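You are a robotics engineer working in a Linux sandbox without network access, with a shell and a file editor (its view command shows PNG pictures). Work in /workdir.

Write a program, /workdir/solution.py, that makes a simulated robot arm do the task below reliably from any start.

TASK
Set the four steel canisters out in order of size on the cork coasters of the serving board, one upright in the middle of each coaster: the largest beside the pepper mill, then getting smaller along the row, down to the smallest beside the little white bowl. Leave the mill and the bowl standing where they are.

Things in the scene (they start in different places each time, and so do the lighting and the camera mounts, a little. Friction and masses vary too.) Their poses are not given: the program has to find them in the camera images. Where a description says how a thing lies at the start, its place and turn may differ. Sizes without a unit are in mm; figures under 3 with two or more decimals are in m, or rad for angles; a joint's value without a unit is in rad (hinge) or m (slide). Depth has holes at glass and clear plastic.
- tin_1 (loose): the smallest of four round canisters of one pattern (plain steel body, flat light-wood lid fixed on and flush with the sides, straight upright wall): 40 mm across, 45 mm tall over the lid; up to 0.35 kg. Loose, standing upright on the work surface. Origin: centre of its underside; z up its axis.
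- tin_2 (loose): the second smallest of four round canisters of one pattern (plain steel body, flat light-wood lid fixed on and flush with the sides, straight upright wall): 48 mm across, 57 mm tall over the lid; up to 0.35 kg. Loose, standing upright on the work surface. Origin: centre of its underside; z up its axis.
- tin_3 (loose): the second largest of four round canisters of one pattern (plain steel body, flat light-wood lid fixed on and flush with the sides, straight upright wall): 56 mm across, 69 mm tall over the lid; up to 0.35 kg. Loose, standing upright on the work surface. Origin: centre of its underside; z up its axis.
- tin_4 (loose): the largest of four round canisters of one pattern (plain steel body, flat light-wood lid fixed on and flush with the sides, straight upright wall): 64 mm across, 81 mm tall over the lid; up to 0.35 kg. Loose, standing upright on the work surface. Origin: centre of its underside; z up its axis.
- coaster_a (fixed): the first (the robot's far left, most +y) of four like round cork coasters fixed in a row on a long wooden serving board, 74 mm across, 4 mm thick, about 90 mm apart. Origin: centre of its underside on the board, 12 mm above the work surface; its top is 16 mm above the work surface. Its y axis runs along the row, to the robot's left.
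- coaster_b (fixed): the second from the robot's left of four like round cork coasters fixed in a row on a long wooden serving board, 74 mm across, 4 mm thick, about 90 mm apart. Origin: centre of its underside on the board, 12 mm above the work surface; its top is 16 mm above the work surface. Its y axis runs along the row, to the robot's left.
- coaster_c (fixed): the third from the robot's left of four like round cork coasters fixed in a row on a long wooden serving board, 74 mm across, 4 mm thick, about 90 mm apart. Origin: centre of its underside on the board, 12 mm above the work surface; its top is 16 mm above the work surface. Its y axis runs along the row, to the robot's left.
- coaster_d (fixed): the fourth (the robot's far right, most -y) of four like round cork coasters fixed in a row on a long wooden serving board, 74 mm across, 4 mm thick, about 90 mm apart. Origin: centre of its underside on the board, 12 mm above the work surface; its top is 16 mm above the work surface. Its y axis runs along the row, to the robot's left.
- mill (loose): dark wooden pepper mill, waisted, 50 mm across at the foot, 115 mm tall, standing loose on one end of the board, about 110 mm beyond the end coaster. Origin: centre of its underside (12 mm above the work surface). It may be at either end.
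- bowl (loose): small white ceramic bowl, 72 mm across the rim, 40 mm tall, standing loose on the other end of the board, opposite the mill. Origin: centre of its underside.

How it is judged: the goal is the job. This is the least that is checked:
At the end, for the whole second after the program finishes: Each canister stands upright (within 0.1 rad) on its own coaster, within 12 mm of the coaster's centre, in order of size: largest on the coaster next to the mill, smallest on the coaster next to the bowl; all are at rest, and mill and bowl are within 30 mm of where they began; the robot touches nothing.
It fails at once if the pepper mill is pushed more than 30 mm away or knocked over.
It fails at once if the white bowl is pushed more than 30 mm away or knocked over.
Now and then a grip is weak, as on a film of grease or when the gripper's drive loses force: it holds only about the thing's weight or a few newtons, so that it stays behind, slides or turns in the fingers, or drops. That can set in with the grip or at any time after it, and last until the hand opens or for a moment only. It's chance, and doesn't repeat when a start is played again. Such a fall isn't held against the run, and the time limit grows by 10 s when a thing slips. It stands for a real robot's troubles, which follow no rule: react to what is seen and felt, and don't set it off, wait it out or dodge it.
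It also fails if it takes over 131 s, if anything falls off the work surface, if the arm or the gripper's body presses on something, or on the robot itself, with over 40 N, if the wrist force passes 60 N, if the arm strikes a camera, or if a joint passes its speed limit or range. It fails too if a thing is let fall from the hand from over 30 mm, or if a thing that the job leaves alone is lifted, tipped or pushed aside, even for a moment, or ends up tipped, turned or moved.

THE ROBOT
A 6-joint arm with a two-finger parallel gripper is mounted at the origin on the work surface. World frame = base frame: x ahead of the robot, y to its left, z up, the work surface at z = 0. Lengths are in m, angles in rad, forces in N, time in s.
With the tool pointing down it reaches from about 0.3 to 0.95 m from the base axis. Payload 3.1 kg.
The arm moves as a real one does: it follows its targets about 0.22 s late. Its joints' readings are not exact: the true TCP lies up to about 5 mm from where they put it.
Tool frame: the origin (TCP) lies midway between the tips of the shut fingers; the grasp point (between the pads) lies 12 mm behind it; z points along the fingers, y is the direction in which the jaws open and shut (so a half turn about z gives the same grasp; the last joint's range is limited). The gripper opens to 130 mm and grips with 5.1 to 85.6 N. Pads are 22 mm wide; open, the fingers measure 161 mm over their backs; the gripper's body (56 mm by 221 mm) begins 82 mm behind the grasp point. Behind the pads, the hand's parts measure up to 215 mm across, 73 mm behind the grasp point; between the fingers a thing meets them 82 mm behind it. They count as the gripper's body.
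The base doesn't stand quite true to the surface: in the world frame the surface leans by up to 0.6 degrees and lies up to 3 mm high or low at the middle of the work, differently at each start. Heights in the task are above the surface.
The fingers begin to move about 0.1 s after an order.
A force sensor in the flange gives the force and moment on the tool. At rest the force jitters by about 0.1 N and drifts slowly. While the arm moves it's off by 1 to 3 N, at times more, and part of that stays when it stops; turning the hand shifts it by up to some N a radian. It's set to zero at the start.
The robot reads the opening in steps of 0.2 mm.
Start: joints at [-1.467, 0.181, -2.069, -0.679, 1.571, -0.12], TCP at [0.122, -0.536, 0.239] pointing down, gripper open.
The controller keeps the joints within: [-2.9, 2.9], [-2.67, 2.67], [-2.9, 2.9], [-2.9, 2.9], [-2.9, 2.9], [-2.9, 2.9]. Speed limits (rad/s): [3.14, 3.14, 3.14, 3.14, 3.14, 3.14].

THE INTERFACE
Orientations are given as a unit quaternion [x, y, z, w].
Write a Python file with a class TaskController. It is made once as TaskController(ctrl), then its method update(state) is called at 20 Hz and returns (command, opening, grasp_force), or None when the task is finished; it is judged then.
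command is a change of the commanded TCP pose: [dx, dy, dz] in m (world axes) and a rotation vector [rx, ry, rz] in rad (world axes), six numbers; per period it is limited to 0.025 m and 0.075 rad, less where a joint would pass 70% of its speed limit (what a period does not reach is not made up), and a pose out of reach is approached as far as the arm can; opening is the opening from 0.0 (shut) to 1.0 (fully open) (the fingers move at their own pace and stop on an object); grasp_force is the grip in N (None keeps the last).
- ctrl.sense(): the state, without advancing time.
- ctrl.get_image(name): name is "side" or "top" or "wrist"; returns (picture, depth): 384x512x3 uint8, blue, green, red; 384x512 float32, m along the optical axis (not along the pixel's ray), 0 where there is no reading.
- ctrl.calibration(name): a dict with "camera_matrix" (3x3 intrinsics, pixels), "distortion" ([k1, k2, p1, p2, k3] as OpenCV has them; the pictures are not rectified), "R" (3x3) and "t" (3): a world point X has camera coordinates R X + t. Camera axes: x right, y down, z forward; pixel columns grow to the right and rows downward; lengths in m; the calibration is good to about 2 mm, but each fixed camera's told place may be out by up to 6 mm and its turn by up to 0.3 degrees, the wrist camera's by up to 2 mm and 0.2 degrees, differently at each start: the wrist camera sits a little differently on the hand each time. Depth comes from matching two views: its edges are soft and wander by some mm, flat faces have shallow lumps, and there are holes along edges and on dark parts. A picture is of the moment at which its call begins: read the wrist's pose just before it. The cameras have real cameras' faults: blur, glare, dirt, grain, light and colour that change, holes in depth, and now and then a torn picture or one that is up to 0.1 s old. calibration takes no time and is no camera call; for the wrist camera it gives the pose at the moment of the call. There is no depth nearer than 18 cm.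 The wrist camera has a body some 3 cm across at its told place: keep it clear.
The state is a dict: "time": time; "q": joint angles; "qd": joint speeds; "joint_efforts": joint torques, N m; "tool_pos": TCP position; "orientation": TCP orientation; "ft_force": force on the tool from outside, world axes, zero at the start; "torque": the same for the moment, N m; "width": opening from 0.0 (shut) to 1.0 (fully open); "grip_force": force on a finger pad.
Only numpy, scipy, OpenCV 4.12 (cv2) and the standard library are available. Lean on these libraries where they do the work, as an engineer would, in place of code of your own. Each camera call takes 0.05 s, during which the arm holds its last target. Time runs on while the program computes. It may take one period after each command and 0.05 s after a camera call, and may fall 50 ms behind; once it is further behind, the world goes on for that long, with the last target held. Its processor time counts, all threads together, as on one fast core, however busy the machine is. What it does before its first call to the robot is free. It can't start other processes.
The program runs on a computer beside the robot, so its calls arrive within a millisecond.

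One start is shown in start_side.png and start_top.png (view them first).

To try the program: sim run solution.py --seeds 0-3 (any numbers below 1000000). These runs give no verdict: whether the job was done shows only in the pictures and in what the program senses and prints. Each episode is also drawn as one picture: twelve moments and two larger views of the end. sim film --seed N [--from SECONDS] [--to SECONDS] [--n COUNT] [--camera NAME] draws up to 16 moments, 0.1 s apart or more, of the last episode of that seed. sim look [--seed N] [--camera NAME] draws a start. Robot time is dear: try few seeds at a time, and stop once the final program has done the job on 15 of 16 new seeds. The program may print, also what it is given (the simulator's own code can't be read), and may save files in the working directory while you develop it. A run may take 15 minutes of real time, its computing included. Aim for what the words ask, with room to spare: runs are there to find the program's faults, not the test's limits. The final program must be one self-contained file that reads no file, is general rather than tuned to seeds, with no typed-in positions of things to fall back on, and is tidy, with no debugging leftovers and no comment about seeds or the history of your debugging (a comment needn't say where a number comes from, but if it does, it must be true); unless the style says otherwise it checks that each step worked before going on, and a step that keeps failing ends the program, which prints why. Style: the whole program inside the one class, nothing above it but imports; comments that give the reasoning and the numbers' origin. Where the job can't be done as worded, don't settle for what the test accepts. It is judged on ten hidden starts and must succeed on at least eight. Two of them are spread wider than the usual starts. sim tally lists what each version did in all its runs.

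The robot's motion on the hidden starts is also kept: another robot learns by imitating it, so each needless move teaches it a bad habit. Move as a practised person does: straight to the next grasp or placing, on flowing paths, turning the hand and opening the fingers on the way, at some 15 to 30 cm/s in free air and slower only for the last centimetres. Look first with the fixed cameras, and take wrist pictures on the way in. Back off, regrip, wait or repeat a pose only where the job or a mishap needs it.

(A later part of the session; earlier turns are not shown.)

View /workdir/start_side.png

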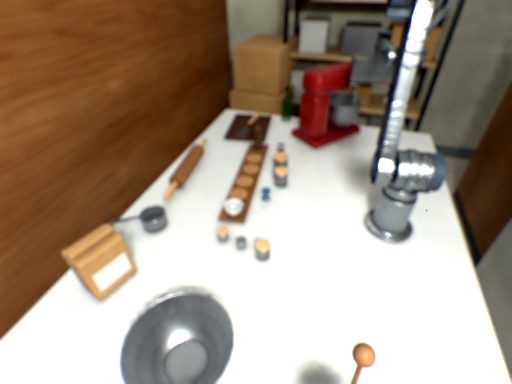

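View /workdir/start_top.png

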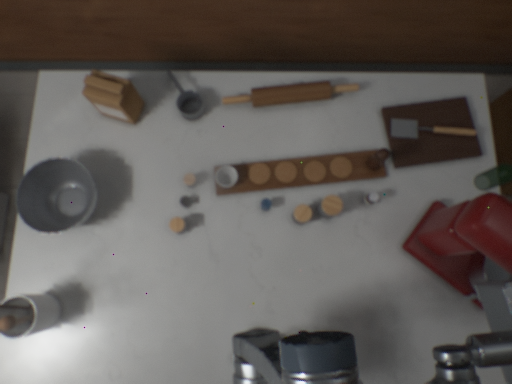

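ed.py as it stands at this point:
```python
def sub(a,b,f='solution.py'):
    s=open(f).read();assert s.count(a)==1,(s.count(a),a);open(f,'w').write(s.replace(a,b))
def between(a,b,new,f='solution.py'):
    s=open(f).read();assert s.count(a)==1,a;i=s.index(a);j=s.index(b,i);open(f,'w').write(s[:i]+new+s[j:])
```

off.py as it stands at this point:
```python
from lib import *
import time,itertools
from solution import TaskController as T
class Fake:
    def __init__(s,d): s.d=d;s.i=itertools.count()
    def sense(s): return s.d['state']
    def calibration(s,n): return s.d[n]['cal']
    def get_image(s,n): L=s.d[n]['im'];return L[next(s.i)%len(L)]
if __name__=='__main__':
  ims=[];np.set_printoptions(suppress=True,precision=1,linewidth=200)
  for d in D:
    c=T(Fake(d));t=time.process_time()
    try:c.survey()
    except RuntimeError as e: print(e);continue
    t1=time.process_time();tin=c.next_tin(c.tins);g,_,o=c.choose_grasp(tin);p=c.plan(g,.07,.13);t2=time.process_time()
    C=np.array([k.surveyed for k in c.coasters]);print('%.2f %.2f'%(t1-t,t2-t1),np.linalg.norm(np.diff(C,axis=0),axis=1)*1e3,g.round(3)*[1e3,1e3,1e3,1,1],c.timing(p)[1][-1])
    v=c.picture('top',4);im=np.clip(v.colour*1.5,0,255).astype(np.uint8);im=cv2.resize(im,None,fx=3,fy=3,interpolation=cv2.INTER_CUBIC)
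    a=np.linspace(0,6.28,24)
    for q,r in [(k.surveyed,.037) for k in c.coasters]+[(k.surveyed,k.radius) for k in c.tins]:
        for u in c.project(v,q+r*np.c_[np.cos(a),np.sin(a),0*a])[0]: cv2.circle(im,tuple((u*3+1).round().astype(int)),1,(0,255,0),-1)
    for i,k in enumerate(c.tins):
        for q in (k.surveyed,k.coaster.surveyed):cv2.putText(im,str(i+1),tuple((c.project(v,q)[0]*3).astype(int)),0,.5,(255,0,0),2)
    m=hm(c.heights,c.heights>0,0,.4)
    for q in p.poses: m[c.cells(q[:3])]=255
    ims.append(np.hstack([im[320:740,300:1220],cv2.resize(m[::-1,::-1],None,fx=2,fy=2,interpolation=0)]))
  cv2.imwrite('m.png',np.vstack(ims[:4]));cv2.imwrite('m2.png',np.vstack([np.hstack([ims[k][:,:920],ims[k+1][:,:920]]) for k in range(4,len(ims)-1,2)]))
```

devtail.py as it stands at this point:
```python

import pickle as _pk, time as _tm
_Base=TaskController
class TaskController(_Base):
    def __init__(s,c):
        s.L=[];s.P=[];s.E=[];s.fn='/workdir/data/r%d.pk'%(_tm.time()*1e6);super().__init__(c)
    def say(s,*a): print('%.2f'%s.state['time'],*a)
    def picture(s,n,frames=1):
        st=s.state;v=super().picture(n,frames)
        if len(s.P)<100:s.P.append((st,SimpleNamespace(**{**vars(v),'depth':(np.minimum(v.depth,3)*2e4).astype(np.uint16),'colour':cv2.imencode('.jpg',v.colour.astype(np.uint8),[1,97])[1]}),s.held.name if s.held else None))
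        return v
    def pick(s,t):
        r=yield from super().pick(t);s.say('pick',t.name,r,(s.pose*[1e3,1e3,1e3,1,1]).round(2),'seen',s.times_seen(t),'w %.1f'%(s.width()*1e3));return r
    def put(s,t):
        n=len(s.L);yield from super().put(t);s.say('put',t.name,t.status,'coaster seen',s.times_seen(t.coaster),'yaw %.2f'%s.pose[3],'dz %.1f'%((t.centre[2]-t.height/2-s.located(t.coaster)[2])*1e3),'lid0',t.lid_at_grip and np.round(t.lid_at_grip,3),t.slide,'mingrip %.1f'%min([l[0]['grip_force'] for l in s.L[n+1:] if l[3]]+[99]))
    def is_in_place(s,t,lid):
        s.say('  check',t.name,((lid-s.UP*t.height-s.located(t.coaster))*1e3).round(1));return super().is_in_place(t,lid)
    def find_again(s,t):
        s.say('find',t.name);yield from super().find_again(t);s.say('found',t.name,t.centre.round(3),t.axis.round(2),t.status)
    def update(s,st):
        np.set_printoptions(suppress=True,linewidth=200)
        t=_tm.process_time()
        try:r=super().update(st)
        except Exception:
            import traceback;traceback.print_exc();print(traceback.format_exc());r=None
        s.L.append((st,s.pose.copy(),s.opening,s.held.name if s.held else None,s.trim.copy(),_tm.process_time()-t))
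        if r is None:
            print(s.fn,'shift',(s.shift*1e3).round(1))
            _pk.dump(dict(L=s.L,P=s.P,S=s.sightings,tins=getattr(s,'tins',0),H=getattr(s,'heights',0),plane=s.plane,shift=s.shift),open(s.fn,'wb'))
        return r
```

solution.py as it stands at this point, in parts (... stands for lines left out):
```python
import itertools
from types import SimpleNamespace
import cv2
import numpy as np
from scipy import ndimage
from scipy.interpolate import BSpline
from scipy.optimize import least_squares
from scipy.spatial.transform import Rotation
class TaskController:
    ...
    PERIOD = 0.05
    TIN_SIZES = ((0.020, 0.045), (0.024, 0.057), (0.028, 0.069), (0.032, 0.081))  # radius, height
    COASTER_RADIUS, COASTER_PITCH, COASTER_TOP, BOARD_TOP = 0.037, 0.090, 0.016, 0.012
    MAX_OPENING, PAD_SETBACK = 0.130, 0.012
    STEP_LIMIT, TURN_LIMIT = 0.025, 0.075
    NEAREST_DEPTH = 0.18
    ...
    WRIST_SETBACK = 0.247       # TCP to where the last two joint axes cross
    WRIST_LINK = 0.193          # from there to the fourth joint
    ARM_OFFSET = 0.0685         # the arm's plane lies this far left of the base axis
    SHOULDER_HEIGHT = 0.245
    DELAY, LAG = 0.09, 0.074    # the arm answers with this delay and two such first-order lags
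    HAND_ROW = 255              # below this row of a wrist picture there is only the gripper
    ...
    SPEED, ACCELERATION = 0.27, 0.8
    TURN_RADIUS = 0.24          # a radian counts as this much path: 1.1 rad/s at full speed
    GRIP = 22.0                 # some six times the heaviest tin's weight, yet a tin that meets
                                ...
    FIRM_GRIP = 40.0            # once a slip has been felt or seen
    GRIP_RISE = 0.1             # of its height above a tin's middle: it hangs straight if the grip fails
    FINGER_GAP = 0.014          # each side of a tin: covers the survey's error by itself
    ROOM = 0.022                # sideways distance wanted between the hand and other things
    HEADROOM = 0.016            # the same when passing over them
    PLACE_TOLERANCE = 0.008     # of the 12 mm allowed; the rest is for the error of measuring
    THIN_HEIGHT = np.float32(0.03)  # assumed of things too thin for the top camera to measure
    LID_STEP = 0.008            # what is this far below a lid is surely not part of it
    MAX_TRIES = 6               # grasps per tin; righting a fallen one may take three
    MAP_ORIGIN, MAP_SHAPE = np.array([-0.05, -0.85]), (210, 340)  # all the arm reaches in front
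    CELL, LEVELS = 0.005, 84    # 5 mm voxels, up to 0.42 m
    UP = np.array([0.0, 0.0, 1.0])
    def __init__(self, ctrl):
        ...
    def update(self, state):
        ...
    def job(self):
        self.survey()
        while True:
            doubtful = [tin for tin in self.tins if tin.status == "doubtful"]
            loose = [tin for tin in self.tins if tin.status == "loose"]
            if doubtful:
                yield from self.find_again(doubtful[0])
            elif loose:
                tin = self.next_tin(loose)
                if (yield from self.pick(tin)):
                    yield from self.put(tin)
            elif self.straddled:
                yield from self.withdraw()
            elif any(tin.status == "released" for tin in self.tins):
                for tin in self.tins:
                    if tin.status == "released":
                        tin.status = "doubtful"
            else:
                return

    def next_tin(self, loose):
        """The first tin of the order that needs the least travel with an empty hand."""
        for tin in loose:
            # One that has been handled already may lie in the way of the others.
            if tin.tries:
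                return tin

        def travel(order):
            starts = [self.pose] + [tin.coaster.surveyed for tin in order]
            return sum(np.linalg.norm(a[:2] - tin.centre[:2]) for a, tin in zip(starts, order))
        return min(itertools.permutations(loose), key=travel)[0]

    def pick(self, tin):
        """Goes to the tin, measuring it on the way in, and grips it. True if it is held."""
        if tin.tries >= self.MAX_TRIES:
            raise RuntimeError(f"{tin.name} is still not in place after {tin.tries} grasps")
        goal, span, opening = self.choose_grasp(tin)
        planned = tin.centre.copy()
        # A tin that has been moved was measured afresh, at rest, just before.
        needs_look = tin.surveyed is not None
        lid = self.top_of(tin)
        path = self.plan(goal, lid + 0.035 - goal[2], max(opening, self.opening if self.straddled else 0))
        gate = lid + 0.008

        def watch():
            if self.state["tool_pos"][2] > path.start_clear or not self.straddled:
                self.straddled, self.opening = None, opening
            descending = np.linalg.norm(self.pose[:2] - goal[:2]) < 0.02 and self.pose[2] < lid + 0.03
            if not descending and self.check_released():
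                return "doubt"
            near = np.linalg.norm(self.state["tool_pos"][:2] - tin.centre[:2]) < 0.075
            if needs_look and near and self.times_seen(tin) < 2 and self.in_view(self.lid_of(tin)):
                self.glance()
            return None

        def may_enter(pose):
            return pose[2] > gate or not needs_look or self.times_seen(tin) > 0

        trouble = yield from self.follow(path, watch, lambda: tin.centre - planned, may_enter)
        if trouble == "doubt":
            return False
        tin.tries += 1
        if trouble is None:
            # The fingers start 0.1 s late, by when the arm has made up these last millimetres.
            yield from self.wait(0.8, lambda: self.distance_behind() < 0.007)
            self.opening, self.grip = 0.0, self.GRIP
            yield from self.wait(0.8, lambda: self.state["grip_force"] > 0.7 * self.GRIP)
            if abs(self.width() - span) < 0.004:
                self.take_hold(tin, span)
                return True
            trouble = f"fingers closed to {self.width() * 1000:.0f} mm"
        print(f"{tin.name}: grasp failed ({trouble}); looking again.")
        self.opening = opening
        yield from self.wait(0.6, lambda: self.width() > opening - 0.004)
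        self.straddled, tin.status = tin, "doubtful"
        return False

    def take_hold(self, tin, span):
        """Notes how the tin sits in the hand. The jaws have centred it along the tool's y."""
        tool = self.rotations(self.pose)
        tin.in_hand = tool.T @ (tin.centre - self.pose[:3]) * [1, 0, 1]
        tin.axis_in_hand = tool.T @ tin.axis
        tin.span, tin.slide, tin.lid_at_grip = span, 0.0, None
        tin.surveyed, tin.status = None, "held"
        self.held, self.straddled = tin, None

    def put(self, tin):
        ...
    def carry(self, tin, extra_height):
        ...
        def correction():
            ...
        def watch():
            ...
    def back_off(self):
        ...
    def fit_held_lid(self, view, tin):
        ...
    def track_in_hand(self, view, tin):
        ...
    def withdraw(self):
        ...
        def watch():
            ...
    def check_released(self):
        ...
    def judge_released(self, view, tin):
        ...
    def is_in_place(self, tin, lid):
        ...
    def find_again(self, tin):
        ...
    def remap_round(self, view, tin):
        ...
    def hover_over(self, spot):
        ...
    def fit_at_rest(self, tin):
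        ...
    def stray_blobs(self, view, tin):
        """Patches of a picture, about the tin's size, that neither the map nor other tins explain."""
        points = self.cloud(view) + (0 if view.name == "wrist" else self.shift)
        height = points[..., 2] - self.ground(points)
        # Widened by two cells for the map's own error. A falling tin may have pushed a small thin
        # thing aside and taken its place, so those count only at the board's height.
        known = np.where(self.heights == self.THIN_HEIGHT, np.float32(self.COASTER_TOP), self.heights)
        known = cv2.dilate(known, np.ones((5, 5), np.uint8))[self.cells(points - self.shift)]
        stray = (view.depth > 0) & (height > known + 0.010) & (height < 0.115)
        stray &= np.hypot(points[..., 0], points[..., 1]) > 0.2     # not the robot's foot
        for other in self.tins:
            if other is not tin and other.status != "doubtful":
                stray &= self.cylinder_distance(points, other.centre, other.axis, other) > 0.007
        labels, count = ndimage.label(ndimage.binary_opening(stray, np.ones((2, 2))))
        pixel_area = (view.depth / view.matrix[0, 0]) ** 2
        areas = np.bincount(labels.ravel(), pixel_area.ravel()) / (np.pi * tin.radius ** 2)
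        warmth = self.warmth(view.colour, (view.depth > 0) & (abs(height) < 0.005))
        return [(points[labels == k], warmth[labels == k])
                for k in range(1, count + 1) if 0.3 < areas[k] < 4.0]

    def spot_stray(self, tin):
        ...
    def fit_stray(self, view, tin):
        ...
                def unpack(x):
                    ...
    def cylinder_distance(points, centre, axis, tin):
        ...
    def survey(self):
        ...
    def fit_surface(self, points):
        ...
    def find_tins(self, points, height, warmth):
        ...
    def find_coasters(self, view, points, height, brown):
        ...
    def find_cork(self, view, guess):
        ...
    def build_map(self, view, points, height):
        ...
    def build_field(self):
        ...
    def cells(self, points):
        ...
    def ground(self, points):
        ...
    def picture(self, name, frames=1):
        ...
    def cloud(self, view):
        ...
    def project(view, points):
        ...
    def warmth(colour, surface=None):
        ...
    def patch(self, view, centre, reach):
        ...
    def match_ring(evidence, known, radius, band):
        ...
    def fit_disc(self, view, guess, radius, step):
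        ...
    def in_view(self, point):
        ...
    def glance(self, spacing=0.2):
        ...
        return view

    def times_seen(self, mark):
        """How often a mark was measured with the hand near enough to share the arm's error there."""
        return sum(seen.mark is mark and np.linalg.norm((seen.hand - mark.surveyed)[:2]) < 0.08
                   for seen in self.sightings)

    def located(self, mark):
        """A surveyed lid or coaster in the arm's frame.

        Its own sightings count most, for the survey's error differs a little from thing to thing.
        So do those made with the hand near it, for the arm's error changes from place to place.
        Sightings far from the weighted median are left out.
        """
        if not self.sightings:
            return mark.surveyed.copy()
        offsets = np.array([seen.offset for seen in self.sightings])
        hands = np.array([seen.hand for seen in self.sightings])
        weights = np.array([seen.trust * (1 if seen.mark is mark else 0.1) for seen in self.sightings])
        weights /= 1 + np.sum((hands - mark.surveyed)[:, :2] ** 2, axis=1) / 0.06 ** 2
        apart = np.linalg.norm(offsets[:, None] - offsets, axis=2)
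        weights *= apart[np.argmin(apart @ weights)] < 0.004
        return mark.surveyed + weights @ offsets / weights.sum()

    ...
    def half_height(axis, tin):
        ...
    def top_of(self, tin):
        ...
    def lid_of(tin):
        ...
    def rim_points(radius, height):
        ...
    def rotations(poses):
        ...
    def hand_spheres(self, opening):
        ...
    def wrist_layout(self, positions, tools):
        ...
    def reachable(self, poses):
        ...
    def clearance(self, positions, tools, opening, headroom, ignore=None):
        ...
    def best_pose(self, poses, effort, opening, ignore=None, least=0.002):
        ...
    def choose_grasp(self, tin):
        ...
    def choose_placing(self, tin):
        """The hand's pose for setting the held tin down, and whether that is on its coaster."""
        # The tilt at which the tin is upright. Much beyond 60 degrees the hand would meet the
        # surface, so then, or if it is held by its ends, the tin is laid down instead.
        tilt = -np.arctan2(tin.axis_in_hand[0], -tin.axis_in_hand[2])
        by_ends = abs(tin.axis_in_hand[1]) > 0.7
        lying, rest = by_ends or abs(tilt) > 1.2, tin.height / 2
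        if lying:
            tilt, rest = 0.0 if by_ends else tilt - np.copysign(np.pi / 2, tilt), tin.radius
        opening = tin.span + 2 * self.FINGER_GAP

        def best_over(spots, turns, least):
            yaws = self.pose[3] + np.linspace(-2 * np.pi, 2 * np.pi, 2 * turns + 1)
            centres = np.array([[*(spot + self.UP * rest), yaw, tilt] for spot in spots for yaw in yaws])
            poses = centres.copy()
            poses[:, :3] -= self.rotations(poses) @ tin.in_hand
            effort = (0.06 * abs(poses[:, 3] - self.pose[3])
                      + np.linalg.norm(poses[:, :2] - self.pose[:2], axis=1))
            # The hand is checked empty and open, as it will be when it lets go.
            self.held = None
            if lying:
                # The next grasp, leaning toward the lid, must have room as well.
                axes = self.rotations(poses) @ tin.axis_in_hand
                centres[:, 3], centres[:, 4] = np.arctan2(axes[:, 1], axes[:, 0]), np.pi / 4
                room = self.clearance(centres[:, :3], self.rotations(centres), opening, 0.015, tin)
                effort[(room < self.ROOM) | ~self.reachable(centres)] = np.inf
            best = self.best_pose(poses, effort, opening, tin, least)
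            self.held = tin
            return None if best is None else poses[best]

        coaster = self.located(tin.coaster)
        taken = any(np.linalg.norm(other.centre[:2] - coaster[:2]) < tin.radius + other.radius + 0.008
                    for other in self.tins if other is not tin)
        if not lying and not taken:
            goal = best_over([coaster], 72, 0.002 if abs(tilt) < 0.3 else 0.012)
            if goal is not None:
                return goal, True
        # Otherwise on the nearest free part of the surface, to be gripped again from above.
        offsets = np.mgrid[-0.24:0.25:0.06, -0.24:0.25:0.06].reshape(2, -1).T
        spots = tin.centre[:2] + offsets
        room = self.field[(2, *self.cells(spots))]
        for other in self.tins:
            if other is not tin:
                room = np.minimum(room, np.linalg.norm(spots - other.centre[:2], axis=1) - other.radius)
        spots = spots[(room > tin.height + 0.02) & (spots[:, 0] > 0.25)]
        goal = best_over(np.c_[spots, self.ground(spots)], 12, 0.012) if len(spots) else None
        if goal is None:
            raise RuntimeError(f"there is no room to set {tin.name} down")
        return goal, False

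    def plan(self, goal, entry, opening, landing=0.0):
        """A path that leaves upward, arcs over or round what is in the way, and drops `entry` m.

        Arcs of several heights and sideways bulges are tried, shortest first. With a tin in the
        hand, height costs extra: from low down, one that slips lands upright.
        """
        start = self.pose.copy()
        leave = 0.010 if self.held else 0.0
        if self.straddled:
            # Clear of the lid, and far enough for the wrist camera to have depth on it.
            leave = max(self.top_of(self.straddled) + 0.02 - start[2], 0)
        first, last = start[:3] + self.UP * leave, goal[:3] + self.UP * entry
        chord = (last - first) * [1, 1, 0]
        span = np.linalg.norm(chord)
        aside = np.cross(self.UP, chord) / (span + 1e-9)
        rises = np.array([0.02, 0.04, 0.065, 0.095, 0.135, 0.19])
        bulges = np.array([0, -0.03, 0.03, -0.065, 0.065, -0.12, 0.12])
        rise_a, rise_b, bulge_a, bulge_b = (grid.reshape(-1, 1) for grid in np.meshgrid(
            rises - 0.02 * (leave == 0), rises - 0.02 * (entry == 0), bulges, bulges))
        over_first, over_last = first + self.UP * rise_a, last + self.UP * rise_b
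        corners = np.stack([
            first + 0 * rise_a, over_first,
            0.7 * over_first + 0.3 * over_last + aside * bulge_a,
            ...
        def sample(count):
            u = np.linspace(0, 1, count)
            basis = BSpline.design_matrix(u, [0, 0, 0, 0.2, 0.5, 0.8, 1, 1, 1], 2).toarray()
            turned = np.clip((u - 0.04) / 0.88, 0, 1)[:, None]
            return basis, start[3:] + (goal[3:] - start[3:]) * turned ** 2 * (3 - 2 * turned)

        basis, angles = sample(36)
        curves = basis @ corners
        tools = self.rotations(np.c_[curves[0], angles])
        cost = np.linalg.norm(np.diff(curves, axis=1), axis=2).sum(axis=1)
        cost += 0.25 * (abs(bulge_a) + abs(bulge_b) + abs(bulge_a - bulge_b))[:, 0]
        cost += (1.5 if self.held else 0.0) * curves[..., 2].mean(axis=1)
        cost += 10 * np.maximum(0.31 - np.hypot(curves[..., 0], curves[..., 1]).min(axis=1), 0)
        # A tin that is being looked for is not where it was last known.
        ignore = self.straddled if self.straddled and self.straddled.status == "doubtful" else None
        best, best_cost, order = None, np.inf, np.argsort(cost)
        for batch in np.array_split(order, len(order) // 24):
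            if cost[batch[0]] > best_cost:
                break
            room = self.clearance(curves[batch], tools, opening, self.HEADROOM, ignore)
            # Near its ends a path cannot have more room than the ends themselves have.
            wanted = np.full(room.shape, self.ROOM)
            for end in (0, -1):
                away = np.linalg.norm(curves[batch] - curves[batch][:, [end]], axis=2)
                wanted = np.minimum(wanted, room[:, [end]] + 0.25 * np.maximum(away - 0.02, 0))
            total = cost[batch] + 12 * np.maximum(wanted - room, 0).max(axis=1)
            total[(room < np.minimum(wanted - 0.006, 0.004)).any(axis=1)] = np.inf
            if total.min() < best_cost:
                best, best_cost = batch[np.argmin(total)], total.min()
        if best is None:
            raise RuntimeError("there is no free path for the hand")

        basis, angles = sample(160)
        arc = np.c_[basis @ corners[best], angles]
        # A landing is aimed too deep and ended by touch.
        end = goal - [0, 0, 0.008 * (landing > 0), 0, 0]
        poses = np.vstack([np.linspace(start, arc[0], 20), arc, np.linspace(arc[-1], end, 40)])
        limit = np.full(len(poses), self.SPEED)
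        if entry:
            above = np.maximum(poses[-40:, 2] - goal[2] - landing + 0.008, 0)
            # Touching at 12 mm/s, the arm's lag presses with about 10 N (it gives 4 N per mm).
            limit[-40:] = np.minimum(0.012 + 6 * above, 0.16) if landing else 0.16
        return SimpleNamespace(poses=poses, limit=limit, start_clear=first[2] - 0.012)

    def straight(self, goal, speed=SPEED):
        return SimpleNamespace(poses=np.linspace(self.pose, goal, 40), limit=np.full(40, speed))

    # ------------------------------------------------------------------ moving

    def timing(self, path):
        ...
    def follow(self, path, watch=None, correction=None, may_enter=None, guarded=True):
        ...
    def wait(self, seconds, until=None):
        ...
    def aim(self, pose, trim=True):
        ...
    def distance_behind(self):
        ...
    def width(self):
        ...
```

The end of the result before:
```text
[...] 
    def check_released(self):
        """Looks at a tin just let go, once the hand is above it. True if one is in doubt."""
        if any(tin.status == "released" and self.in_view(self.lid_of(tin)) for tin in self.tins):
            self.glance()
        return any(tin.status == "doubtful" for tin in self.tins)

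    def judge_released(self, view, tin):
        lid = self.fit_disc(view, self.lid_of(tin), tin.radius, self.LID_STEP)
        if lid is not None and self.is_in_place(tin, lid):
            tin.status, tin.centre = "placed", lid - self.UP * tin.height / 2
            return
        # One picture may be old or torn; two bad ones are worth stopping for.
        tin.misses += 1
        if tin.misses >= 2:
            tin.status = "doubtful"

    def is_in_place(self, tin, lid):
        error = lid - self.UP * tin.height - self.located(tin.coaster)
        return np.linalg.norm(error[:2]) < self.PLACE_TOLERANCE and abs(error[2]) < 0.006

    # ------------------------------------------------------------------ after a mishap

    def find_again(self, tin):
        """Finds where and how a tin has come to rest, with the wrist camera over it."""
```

```bash
cd /workdir; python3 - <<'E'
from ed import *
sub('''            if other is not tin and other.status != "doubtful":
                stray''','''            if other is not tin:
                stray''')
sub("leave = 0.010 if self.held","leave = 0.018 if self.held")
sub('''        self.held, self.straddled = tin, None
''','''        self.held, self.straddled = tin, None
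        self.last_picture = -np.inf     # the next picture is due at once: it shows the lid as gripped
''')
E
cat > dry.py <<'E'
from off import *
import copy,collections
rng=np.random.default_rng(0);res=collections.Counter();cpu=[];dur=[];minr=[];turn=[];top=[]
for di,d in enumerate(D):
  c=T(Fake(d));c.survey();p0=c.pose.copy()
  for trial in range(15):
    c.pose=p0.copy();c.held=c.straddled=None;done=[]
    for t in c.tins:
      t.status='loose';t.tries=0
      while 1:
        p=np.array([rng.uniform(.3,.62),rng.uniform(-.48,.48)])
        if c.field[(2,*c.cells(p))]>t.radius+.02 and c.field[(40,*c.cells(p))]>.045 and np.hypot(*p)>.33 and all(np.linalg.norm(p-o.centre[:2])>t.radius+o.radius+.022 for o in done) and p[0]<min(k.surveyed[0] for k in c.coasters)+.02:break
      t.centre=np.r_[p,c.ground(p)+t.height/2];done.append(t)
    T0=0;tu=0
    def ev(p,o,ig=None):
        q=p.poses[20:180];minr.append(c.clearance(q[:,:3],c.rotations(q),o,.005).min());assert c.reachable(p.poses).all() or res.update(['unreach']) is None;top.append(q[:,2].max());return c.timing(p)[1][-1]
    try:
      for k in range(4):
        t=c.next_tin([t for t in c.tins if t.status=='loose']);a=time.process_time();step='pick'
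        g,sp,o=c.choose_grasp(t);p=c.plan(g,c.top_of(t)+.035-g[2],max(o,c.opening if c.straddled else 0));cpu.append(time.process_time()-a);T0+=ev(p,o);res['gap %.0f'%((o-sp)*500)]+=1
        tu+=abs(g[3]-c.pose[3]);c.pose=g;c.take_hold(t,sp);a=time.process_time();step='put'
        g,on=c.choose_placing(t);assert on;p=c.plan(g,.028,sp,.008);cpu.append(time.process_time()-a);T0+=ev(p,sp)
        tu+=abs(g[3]-c.pose[3]);c.pose=g;t.centre=g[:3]+c.rotations(g)@t.in_hand;t.status='placed';c.held=None;c.straddled=t;c.opening=sp+.028
      res['ok']+=1;dur.append(T0);turn.append(tu)
    except RuntimeError as e: res[str(e)[:30]]+=1;print(di,k,step,t.name,t.centre.round(3),c.pose.round(2),g.round(2),e)
pc=lambda x:np.percentile(x,[0,1,10,50,90,99,100]).round(3)
print(res);print('cpu',pc(cpu),'\ndur',pc(dur),'\nroom',pc(minr),'\nturn',pc(turn),'\ntop',pc(top))
E
OMP_NUM_THREADS=1 OPENBLAS_NUM_THREADS=1 python3 dry.py
```

```text
0 0 pick canister 4 [ 0.497 -0.453  0.039] [ 0.12 -0.53  0.23 -1.35  0.  ] [ 0.5  -0.45  0.03 -0.13  0.  ] there is no free path for the hand
0 0 pick canister 1 [ 0.53  -0.465  0.02 ] [ 0.12 -0.53  0.23 -1.35  0.  ] [ 0.53 -0.46  0.01 -0.48  0.  ] there is no free path for the hand
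3 0 pick canister 2 [ 0.495 -0.467  0.026] [ 0.12 -0.54  0.24 -1.35  0.  ] [ 0.5  -0.47  0.02 -0.04  0.  ] there is no free path for the hand
7 0 pick canister 4 [ 0.503 -0.473  0.042] [ 0.12 -0.53  0.23 -1.35  0.  ] [ 0.5  -0.47  0.04 -0.13  0.  ] there is no free path for the hand
8 0 pick canister 1 [ 0.501 -0.463  0.026] [ 0.12 -0.53  0.23 -1.35  0.  ] [ 0.5  -0.46  0.02 -0.13  0.  ] there is no free path for the hand
9 0 pick canister 4 [ 0.421 -0.442  0.04 ] [ 0.12 -0.54  0.24 -1.35  0.  ] [ 0.42 -0.44  0.04  0.57  0.  ] there is no free path for the hand
11 0 pick canister 2 [ 0.425 -0.447  0.028] [ 0.12 -0.53  0.23 -1.35  0.  ] [ 0.43 -0.45  0.02  0.57  0.  ] there is no free path for the hand
Counter({'gap 14': 692, 'ok': 173, 'there is no free path for the ': 7})
cpu [0.004 0.005 0.005 0.008 0.028 0.085 0.112] 
dur [18.891 19.088 20.586 21.864 23.94  25.773 26.058] 
room [-0.001  0.007  0.02   0.034  0.136  0.25   0.309] 
turn [0.    0.    0.    0.436 1.885 2.866 3.142] 
top [0.072 0.073 0.082 0.119 0.234 0.252 0.307]
```

```bash
cd /workdir; python3 - <<'E'
from ed import *
sub("[0, -0.03, 0.03, -0.065, 0.065, -0.12, 0.12]","[0, -0.03, 0.03, -0.065, 0.065, -0.12, 0.12, -0.21, 0.21]")
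sub("minr.append(c.clearance(q[:,:3],c.rotations(q),o,.005).min());","rr=c.clearance(q[:,:3],c.rotations(q),o,.005);minr.append(rr.min());rr.min()<.01 and print('tight',step,rr.min().round(3),rr.argmin(),q[rr.argmin()].round(2));",'dry.py')
E
OMP_NUM_THREADS=1 OPENBLAS_NUM_THREADS=1 python3 dry.py
```

```text
tight pick 0.004 116 [ 0.45 -0.6   0.32 -0.27  0.  ]
tight pick 0.009 154 [ 0.53 -0.47  0.1  -0.48  0.  ]
3 0 pick canister 2 [ 0.495 -0.467  0.026] [ 0.12 -0.54  0.24 -1.35  0.  ] [ 0.5  -0.47  0.02 -0.04  0.  ] there is no free path for the hand
tight pick 0.005 149 [ 0.5  -0.46  0.15 -1.7   0.  ]
tight pick 0.006 143 [ 0.41 -0.43  0.23  0.66  0.  ]
tight put 0.008 0 [ 0.42 -0.44  0.03  0.66  0.  ]
tight pick 0.009 141 [ 0.33 -0.39  0.12 -2.13  0.  ]
tight pick 0.009 146 [ 0.47 -0.42  0.17 -1.52  0.  ]
tight pick 0.009 131 [ 0.35 -0.38  0.13  0.68  0.  ]
tight pick 0.005 142 [ 0.43 -0.42  0.24  0.39  0.  ]
7 0 pick canister 4 [ 0.503 -0.473  0.042] [ 0.12 -0.53  0.23 -1.35  0.  ] [ 0.5  -0.47  0.04 -0.13  0.  ] there is no free path for the hand
tight pick 0.006 153 [ 0.48 -0.44  0.11 -1.52  0.  ]
tight pick 0.005 147 [ 0.42 -0.39  0.1  -1.35  0.  ]
tight put 0.009 0 [ 0.43 -0.4   0.04 -1.35  0.  ]
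8 0 pick canister 1 [ 0.501 -0.463  0.026] [ 0.12 -0.53  0.23 -1.35  0.  ] [ 0.5  -0.46  0.02 -0.13  0.  ] there is no free path for the hand
tight pick 0.007 146 [ 0.42 -0.42  0.23  0.66  0.  ]
tight put 0.008 0 [ 0.42 -0.42  0.05  0.66  0.  ]
tight pick 0.004 68 [ 0.53 -0.32  0.12 -1.17  0.  ]
tight pick 0.005 142 [ 0.38 -0.41  0.24  0.65  0.  ]
tight pick 0.006 106 [ 0.35 -0.41  0.29 -2.6   0.  ]
9 0 pick canister 4 [ 0.421 -0.442  0.04 ] [ 0.12 -0.54  0.24 -1.35  0.  ] [ 0.42 -0.44  0.04  0.57  0.  ] there is no free path for the hand
tight pick 0.002 152 [ 0.47 -0.43  0.1  -1.43  0.  ]
tight put 0.006 0 [ 0.47 -0.43  0.04 -1.43  0.  ]
tight pick 0.002 131 [ 0.35 -0.37  0.11 -2.53  0.  ]
tight pick 0.004 150 [ 0.51 -0.46  0.1  -1.7   0.  ]
tight put 0.007 0 [ 0.51 -0.47  0.04 -1.7   0.  ]
tight pick 0.002 154 [ 0.37 -0.4   0.09 -2.39  0.  ]
11 0 pick canister 2 [ 0.425 -0.447  0.028] [ 0.12 -0.53  0.23 -1.35  0.  ] [ 0.43 -0.45  0.02  0.57  0.  ] there is no free path for the hand
tight pick 0.008 105 [ 0.37 -0.39  0.29 -0.38  0.  ]
Counter({'gap 14': 700, 'ok': 175, 'there is no free path for the ': 5})
cpu [0.006 0.007 0.007 0.01  0.032 0.113 0.16 ] 
dur [18.891 19.091 20.593 21.876 23.952 25.768 26.058] 
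room [0.002 0.007 0.02  0.034 0.136 0.249 0.309] 
turn [0.    0.    0.    0.436 1.885 2.861 3.142] 
top [0.072 0.073 0.081 0.119 0.234 0.247 0.393]
```

```bash
cd /workdir; python3 - <<'E'
from ed import *
sub("[0, -0.03, 0.03, -0.065, 0.065, -0.12, 0.12, -0.21, 0.21]","[0, -0.03, 0.03, -0.065, 0.065, -0.12, 0.12]")
sub('''                tin = self.next_tin(loose)
                if (yield from self.pick(tin)):
                    yield from self.put(tin)''','''                grasp = self.next_grasp(loose)
                if (yield from self.pick(grasp)):
                    yield from self.put(grasp.tin)''')
between("    def next_tin(","        gate = lid + 0.008",'''    def next_grasp(self, loose):
        """Plans the way to the first tin of the order that needs the least travel empty-handed.

        A tin that is boxed in, or is far round an obstacle from here, is left for later.
        """
        travel = {}
        for order in itertools.permutations(loose):
            starts = [self.pose] + [tin.coaster.surveyed for tin in order]
            length = sum(np.linalg.norm(a[:2] - tin.centre[:2]) for a, tin in zip(starts, order))
            # One that has been handled already comes first: it may lie in the way of the others.
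            length -= 10.0 * (order[0].tries > 0)
            travel[order[0].name] = min(length, travel.get(order[0].name, np.inf))
        best, least, hindrance = None, np.inf, None
        for tin in sorted(loose, key=lambda tin: travel[tin.name]):
            if travel[tin.name] >= least:
                break
            try:
                goal, span, opening = self.choose_grasp(tin)
                # The hand comes straight down from 35 mm above the tin, where it gets its last look.
                path = self.plan(goal, self.top_of(tin) + 0.035 - goal[2],
                                 max(opening, self.opening if self.straddled else 0))
            except RuntimeError as reason:
                hindrance = reason
                continue
            if travel[tin.name] + path.detour < least:
                least = travel[tin.name] + path.detour
                best = SimpleNamespace(tin=tin, goal=goal, span=span, opening=opening, path=path)
        if best is None:
            raise hindrance
        return best

    def pick(self, grasp):
        """Goes to the tin, measuring it on the way in, and grips it. True if it is held."""
        tin, goal, span, opening, path = grasp.tin, grasp.goal, grasp.span, grasp.opening, grasp.path
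        if tin.tries >= self.MAX_TRIES:
            raise RuntimeError(f"{tin.name} is still not in place after {tin.tries} grasps")
        planned, lid = tin.centre.copy(), self.top_of(tin)
        # A tin that has been moved was measured afresh, at rest, just before.
        needs_look = tin.surveyed is not None
''')
sub("        gate = lid + 0.008\n","")
sub("pose[2] > gate or","pose[2] > lid + 0.008 or")
sub("start_clear=first[2] - 0.012)","start_clear=first[2] - 0.012,\n                               detour=best_cost - cost.min())")
sub("total = cost[batch] + 12 *","total = cost[batch] + 20 *")
sub("t=c.next_tin([t for t in c.tins if t.status=='loose']);a=time.process_time();step='pick'","a=time.process_time();step='pick';G=c.next_grasp([t for t in c.tins if t.status=='loose']);t=G.tin",'dry.py')
sub("g,sp,o=c.choose_grasp(t);p=c.plan(g,c.top_of(t)+.035-g[2],max(o,c.opening if c.straddled else 0));","g,sp,o,p=G.goal,G.span,G.opening,G.path;",'dry.py')
sub("tin=c.next_tin(c.tins);g,_,o=c.choose_grasp(tin);p=c.plan(g,.07,.13)","G=c.next_grasp(c.tins);g=G.goal;p=G.path",'off.py')
sub("def pick(s,t):\n        r=yield from super().pick(t);","def pick(s,G):\n        t=G.tin;r=yield from super().pick(G);",'devtail.py')
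E
OMP_NUM_THREADS=1 OPENBLAS_NUM_THREADS=1 python3 dry.py; rm data/r*.pk;  cat solution.py devtail.py drop.py > dev.py && sim run dev.py --seeds 11-12
```

```text
tight pick 0.009 152 [ 0.5  -0.45  0.12 -0.13  0.  ]
tight pick 0.008 156 [ 0.42 -0.44  0.09  0.66  0.  ]
tight put 0.008 0 [ 0.42 -0.44  0.03  0.66  0.  ]
tight pick 0.009 124 [ 0.33 -0.38  0.11 -2.32  0.  ]
tight pick 0.009 141 [ 0.33 -0.39  0.12 -2.13  0.  ]
tight pick 0.006 152 [ 0.49 -0.44  0.11 -1.52  0.  ]
tight pick 0.009 148 [ 0.44 -0.39  0.1  -1.35  0.  ]
tight put 0.009 0 [ 0.43 -0.4   0.04 -1.35  0.  ]
tight pick 0.008 158 [ 0.42 -0.42  0.11  0.66  0.  ]
tight put 0.008 0 [ 0.42 -0.42  0.05  0.66  0.  ]
tight pick 0.007 86 [ 0.54 -0.35  0.12 -1.17  0.  ]
tight pick 0.006 152 [ 0.42 -0.44  0.12  0.57  0.  ]
tight put 0.006 0 [ 0.42 -0.44  0.05  0.57  0.  ]
tight pick 0.003 146 [ 0.48 -0.43  0.12 -1.43  0.  ]
tight put 0.006 0 [ 0.47 -0.43  0.04 -1.43  0.  ]
tight pick 0.009 152 [ 0.4  -0.39  0.09 -2.22  0.  ]
tight put 0.009 0 [ 0.39 -0.39  0.03 -2.22  0.  ]
tight pick 0.004 150 [ 0.51 -0.46  0.1  -1.7   0.  ]
tight put 0.007 0 [ 0.51 -0.47  0.04 -1.7   0.  ]
tight pick 0.002 154 [ 0.37 -0.4   0.09 -2.39  0.  ]
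tight pick 0.003 152 [ 0.43 -0.45  0.1   0.57  0.  ]
tight put 0.005 0 [ 0.43 -0.45  0.04  0.57  0.  ]
Counter({'gap 14': 719, 'ok': 180, 'gap 8': 1})
cpu [0.005 0.005 0.005 0.008 0.03  0.105 0.173] 
dur [18.891 19.1   20.641 22.046 24.023 25.999 26.19 ] 
room [0.002 0.009 0.021 0.033 0.135 0.25  0.314] 
turn [0.    0.    0.    0.48  2.182 2.985 3.84 ] 
top [0.073 0.074 0.083 0.12  0.234 0.236 0.303]
seed 11: ran (6.26 s, 0.31 s of it while the program computed)
  peaks (forces smoothed over 0.04 s; joint_speed as a share of its limit): {'wrist_N': 7.47, 'joint_speed': 0.29}
  printed:
    Traceback (most recent call last):
      File "/workdir/dev.py", line 1204, in update
        try:r=super().update(st)
              ~~~~~~~~~~~~~~^^^^
      File "/workdir/dev.py", line 84, in update
        command = next(self.steps)
      File "/workdir/dev.py", line 104, in job
        if (yield from self.pick(grasp)):
            ^^^^^^^^^^^^^^^^^^^^^^^^^^^
      File "/workdir/dev.py", line 1194, in pick
        t=G.tin;r=yield from super().pick(G);s.say('pick',t.name,r,(s.pose*[1e3,1e3,1e3,1,1]).round(2),'seen',s.times_seen(t),'w %.1f'%(s.width()*1e3));return r
                                                                                                              ~~~~~~~~~~~~^^^
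      File "/workdir/dev.py", line 804, in times_seen
        return sum(seen.mark is mark and np.linalg.norm((seen.hand - mark.surveyed)[:2]) < 0.08
      File "/workdir/dev.py", line 804, in <genexpr>
        return sum(seen.mark is mark and np.linalg.norm((seen.hand - mark.surveyed)[:2]) < 0.08
                                                         ~~~~~~~~~~^~~~~~~~~~~~~~~
    TypeError: unsupported operand type(s) for -: 'float' and 'NoneType'
    Traceback (most recent call last):
      File "/workdir/dev.py", line 1204, in update
        try:r=super().update(st)
              ~~~~~~~~~~~~~~^^^^
      File "/workdir/dev.py", line 84, in update
        command = next(self.steps)
      File "/workdir/dev.py", line 104, in job
        if (yield from self.pick(grasp)):
            ^^^^^^^^^^^^^^^^^^^^^^^^^^^
      File "/workdir/dev.py", line 1194, in pick
        t=G.tin;r=yield from super().pick(G);s.say('pick',t.name,r,(s.pose*[1e3,1e3,1e3,1,1]).round(2),'seen',s.times_seen(t),'w %.1f'%(s.width()*1e3));return r
                                                                                                              ~~~~~~~~~~~~^^^
      File "/workdir/dev.py", line 804, in times_seen
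        return sum(seen.mark is mark and np.linalg.norm((seen.hand - mark.surveyed)[:2]) < 0.08
      File "/workdir/dev.py", line 804, in <genexpr>
        return sum(seen.mark is mark and np.linalg.norm((seen.hand - mark.surveyed)[:2]) < 0.08
                                                         ~~~~~~~~~~^~~~~~~~~~~~~~~
    TypeError: unsupported operand type(s) for -: 'float' and 'NoneType'
    
    /workdir/data/r1799217415541000.pk shift [7.9 6.4 3.1]
seed 12: ran (4.48 s, 0.17 s of it while the program computed)
  peaks (forces smoothed over 0.04 s; joint_speed as a share of its limit): {'wrist_N': 7.74, 'joint_speed': 0.19}
  printed:
    Traceback (most recent call last):
      File "/workdir/dev.py", line 1204, in update
        try:r=super().update(st)
              ~~~~~~~~~~~~~~^^^^
      File "/workdir/dev.py", line 84, in update
        command = next(self.steps)
      File "/workdir/dev.py", line 104, in job
        if (yield from self.pick(grasp)):
            ^^^^^^^^^^^^^^^^^^^^^^^^^^^
      File "/workdir/dev.py", line 1194, in pick
        t=G.tin;r=yield from super().pick(G);s.say('pick',t.name,r,(s.pose*[1e3,1e3,1e3,1,1]).round(2),'seen',s.times_seen(t),'w %.1f'%(s.width()*1e3));return r
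                                                                                                              ~~~~~~~~~~~~^^^
      File "/workdir/dev.py", line 804, in times_seen
        return sum(seen.mark is mark and np.linalg.norm((seen.hand - mark.surveyed)[:2]) < 0.08
      File "/workdir/dev.py", line 804, in <genexpr>
        return sum(seen.mark is mark and np.linalg.norm((seen.hand - mark.surveyed)[:2]) < 0.08
                                                         ~~~~~~~~~~^~~~~~~~~~~~~~~
    TypeError: unsupported operand type(s) for -: 'float' and 'NoneType'
    Traceback (most recent call last):
      File "/workdir/dev.py", line 1204, in update
        try:r=super().update(st)
              ~~~~~~~~~~~~~~^^^^
      File "/workdir/dev.py", line 84, in update
        command = next(self.steps)
      File "/workdir/dev.py", line 104, in job
        if (yield from self.pick(grasp)):
            ^^^^^^^^^^^^^^^^^^^^^^^^^^^
      File "/workdir/dev.py", line 1194, in pick
        t=G.tin;r=yield from super().pick(G);s.say('pick',t.name,r,(s.pose*[1e3,1e3,1e3,1,1]).round(2),'seen',s.times_seen(t),'w %.1f'%(s.width()*1e3));return r
                                                                                                              ~~~~~~~~~~~~^^^
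      File "/workdir/dev.py", line 804, in times_seen
        return sum(seen.mark is mark and np.linalg.norm((seen.hand - mark.surveyed)[:2]) < 0.08
      File "/workdir/dev.py", line 804, in <genexpr>
        return sum(seen.mark is mark and np.linalg.norm((seen.hand - mark.surveyed)[:2]) < 0.08
                                                         ~~~~~~~~~~^~~~~~~~~~~~~~~
    TypeError: unsupported operand type(s) for -: 'float' and 'NoneType'
    
    /workdir/data/r1799217415539392.pk shift [ 5.4 -4.6  7.7]
seed 11 drawn, picture: /workdir/pics/film_28_11.png
seed 12 drawn, picture: /workdir/pics/film_28_12.png
2 run
```

```bash
cd /workdir; python3 - <<'E'
from ed import *
between("        return sum(seen.mark is mark and","    def located",'''        return sum(seen.mark is mark and seen.near for seen in self.sightings)

''')
sub("                    trust=1 /","                    near=np.linalg.norm((view.tool[0] - centre)[:2]) < 0.08, trust=1 /")
E
rm data/r*.pk;  cat solution.py devtail.py drop.py > dev.py && sim run dev.py --seeds 11-12; wc solution.py
```

```text
seed 11: ran (65.19 s, 1.94 s of it while the program computed)
  peaks (forces smoothed over 0.04 s; joint_speed as a share of its limit): {'wrist_N': 32.61, 'joint_speed': 0.51}
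  printed:
    4.95 pick canister 4 True [421.14 254.94  35.85  -1.52   0.  ] seen 2 w 63.5
    5.00 RIG: drop canister 4 [0.421 0.254 0.037]
    canister 4 has slid 26 mm in the fingers.
    8.45 put canister 4 released coaster seen 2 yaw -1.52 dz -1.8 lid0 [-0.002 -0.04 ] 0.02600000000000002 mingrip 0.0
    8.95   check canister 4 [ 0.3 -3.2 -0.8]
    10.75 pick canister 1 True [ 514.34 -447.28   17.38   -1.61    0.  ] seen 2 w 39.4
    11.70 RIG: drop canister 1 [ 0.466 -0.367  0.077]
    canister 1 slipped out of the fingers; looking for it.
    12.55 put canister 1 doubtful coaster seen 1 yaw -1.61 dz 54.0 lid0 [ 0.001 -0.022] 0.0 mingrip 0.0
    12.55 find canister 1
    14.10   check canister 1 [-127.6 -330.8  -15.4]
    14.10 found canister 1 [ 0.446 -0.293  0.024] [0. 0. 1.] loose
    16.12 pick canister 1 True [ 446.11 -293.06   16.6    -1.      0.  ] seen 2 w 39.4
    19.47 put canister 1 released coaster seen 3 yaw -1.00 dz 2.0 lid0 [-0.001 -0.021] 0.0 mingrip 22.0
    20.07   check canister 1 [ 2.  -4.1 -0.6]
    canister 2: grasp failed (not seen where it was); looking again.
    21.87 pick canister 2 False [482.37 157.49  66.26  -1.09   0.  ] seen 0 w 75.9
    21.87 find canister 2
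    23.39   check canister 2 [-51.7 164.6 -17. ]
    23.39 found canister 2 [0.512 0.113 0.029] [0. 0. 1.] loose
    25.77 pick canister 2 True [511.53 112.75  22.47  -2.13   0.  ] seen 0 w 47.4
    27.12 RIG: drop canister 2 [ 0.554 -0.028  0.106]
    canister 2 touched something on the way; lifting it clear.
    canister 2 slipped out of the fingers; looking for it.
    28.52 put canister 2 doubtful coaster seen 4 yaw -2.13 dz 65.5 lid0 [-0.002 -0.027] 0.0 mingrip 0.0
    28.52 find canister 2
    30.40 found canister 2 [ 0.54  -0.056  0.04 ] [ 0.89 -0.45  0.  ] loose
    30.40 find canister 1
    31.85   check canister 1 [ 2.8 -3.8  0. ]
    31.85 found canister 1 [0.576 0.033 0.039] [0. 0. 1.] placed
    33.65 pick canister 2 True [539.69 -56.22  32.35  -2.03   0.  ] seen 0 w 56.8
    36.05 put canister 2 doubtful coaster seen 4 yaw -2.56 dz -17.1 lid0 None 0.0 mingrip 21.9
    36.05 find canister 2
    38.03 found canister 2 [ 0.66  -0.297  0.026] [ 0.56 -0.83  0.  ] loose
    40.97 pick canister 2 True [ 655.25 -290.05   21.53   -0.98    0.79] seen 0 w 47.4
    44.82 put canister 2 doubtful coaster seen 4 yaw -2.55 dz -19.7 lid0 None 0.0 mingrip 16.4
    44.82 find canister 2
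    47.55   check canister 2 [  93.8 -248.1  -14.6]
    47.55 found canister 2 [ 0.658 -0.3    0.031] [0. 0. 1.] loose
    49.09 pick canister 2 True [ 657.69 -299.72   24.72   -2.55    0.  ] seen 0 w 47.4
    52.64 put canister 2 released coaster seen 5 yaw -0.46 dz 1.5 lid0 [-0.001 -0.025] 0.0 mingrip 22.0
    53.24   check canister 2 [ 2.3 -3.7 -0.5]
    55.04 pick canister 3 True [455.84 -15.94  29.93  -0.72   0.  ] seen 2 w 55.5
    55.54 RIG: drop canister 3 [ 0.454 -0.018  0.061]
    canister 3 has slid 36 mm in the fingers.
    canister 3 slipped out of the fingers; looking for it.
    56.44 put canister 3 doubtful coaster seen 6 yaw -1.34 dz 24.2 lid0 [-0.    -0.031] 0.03600000000000003 mingrip 0.0
    56.44 find canister 3
    57.92   check canister 3 [-105.2  119.3  -16.9]
    57.92 found canister 3 [ 0.452 -0.027  0.035] [0. 0. 1.] loose
    60.49 pick canister 3 True [452.07 -26.55  29.83  -2.56   0.  ] seen 2 w 55.5
    62.89 put canister 3 released coaster seen 9 yaw -2.12 dz 2.0 lid0 [-0.003 -0.03 ] 0.0 mingrip 22.0
    63.49   check canister 3 [ 0.4 -2.3 -0.4]
    Done: all four canisters were seen standing on their coasters.
    /workdir/data/r1799217432580798.pk shift [8.8 3.4 3.5]
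seed 12: ran (40.63 s, 1.23 s of it while the program computed)
  peaks (forces smoothed over 0.04 s; joint_speed as a share of its limit): {'wrist_N': 17.1, 'joint_speed': 0.35}
  printed:
    3.19 pick canister 1 True [ 425.83 -256.06   21.39   -1.43    0.  ] seen 2 w 39.4
    3.24 RIG: drop canister 1 [ 0.424 -0.257  0.023]
    canister 1 has slid 7 mm in the fingers.
    canister 1 has slid 18 mm in the fingers.
    5.29 put canister 1 released coaster seen 2 yaw -1.43 dz 2.7 lid0 [-0.002 -0.024] 0.018000000000000016 mingrip 0.0
    5.74   check canister 1 [-0.3 -2.8 -0.2]
    7.49 pick canister 2 True [520.52 -86.05  28.6   -1.43   0.  ] seen 2 w 47.4
    8.44 RIG: drop canister 2 [ 0.598 -0.107  0.083]
    canister 2 touched something on the way; lifting it clear.
    canister 2 slipped out of the fingers; looking for it.
    9.79 put canister 2 doubtful coaster seen 2 yaw -1.43 dz 65.8 lid0 [-0.001 -0.029] 0.0 mingrip 0.0
    9.79 find canister 2
    11.54   check canister 2 [-12.4  -6.6  -0.1]
    11.54 found canister 2 [ 0.635 -0.122  0.052] [0. 0. 1.] loose
    14.16 pick canister 2 True [ 635.23 -121.52   45.93   -2.74    0.  ] seen 2 w 47.4
    16.41 put canister 2 doubtful coaster seen 4 yaw -2.74 dz -13.6 lid0 [-0.001 -0.029] 0.0 mingrip 22.0
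    16.41 find canister 2
    18.14   check canister 2 [-190.7 -186.4  -16.5]
    18.14 found canister 2 [ 0.456 -0.303  0.036] [0. 0. 1.] loose
    19.68 pick canister 2 True [ 456.41 -302.85   29.29   -2.74    0.  ] seen 2 w 47.4
    21.93 put canister 2 released coaster seen 4 yaw -2.66 dz 3.7 lid0 [-0.001 -0.03 ] 0.0 mingrip 7.5
    22.52   check canister 2 [ 0.1 -3.  -0. ]
    24.88 pick canister 4 True [556.88 128.85  42.7   -2.57   0.  ] seen 2 w 63.5
    26.27 RIG: drop canister 4 [0.663 0.059 0.073]
    26.62 put canister 4 released coaster seen 0 yaw -2.57 dz 5.3 lid0 [-0.002 -0.042] 0.0 mingrip 0.0
    27.27   check canister 4 [-0.7 -2.8 -0.2]
    29.82 pick canister 3 True [372.48 281.    32.94  -1.87   0.  ] seen 2 w 55.5
    31.18 RIG: drop canister 3 [0.488 0.111 0.096]
    canister 3 slipped out of the fingers; looking for it.
    32.08 put canister 3 doubtful coaster seen 0 yaw -1.78 dz 46.5 lid0 [-0.001 -0.035] 0.0 mingrip 0.0
    32.08 find canister 3
    36.58 found canister 3 [ 0.519 -0.138  0.034] [ 0.92 -0.38  0.01] loose
    36.58 find canister 4
    39.22   check canister 4 [ 0.6 -1.5 -0.2]
    39.22 found canister 4 [0.667 0.06  0.064] [0. 0. 1.] placed
    Stopped: there is no room for the fingers round canister 3.
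    /workdir/data/r1799217432540904.pk shift [ 2.8 -0.9  7.2]
seed 11 drawn, picture: /workdir/pics/film_30_11.png
seed 12 drawn, picture: /workdir/pics/film_30_12.png
2 run
 1180  8072 66094 solution.py
```

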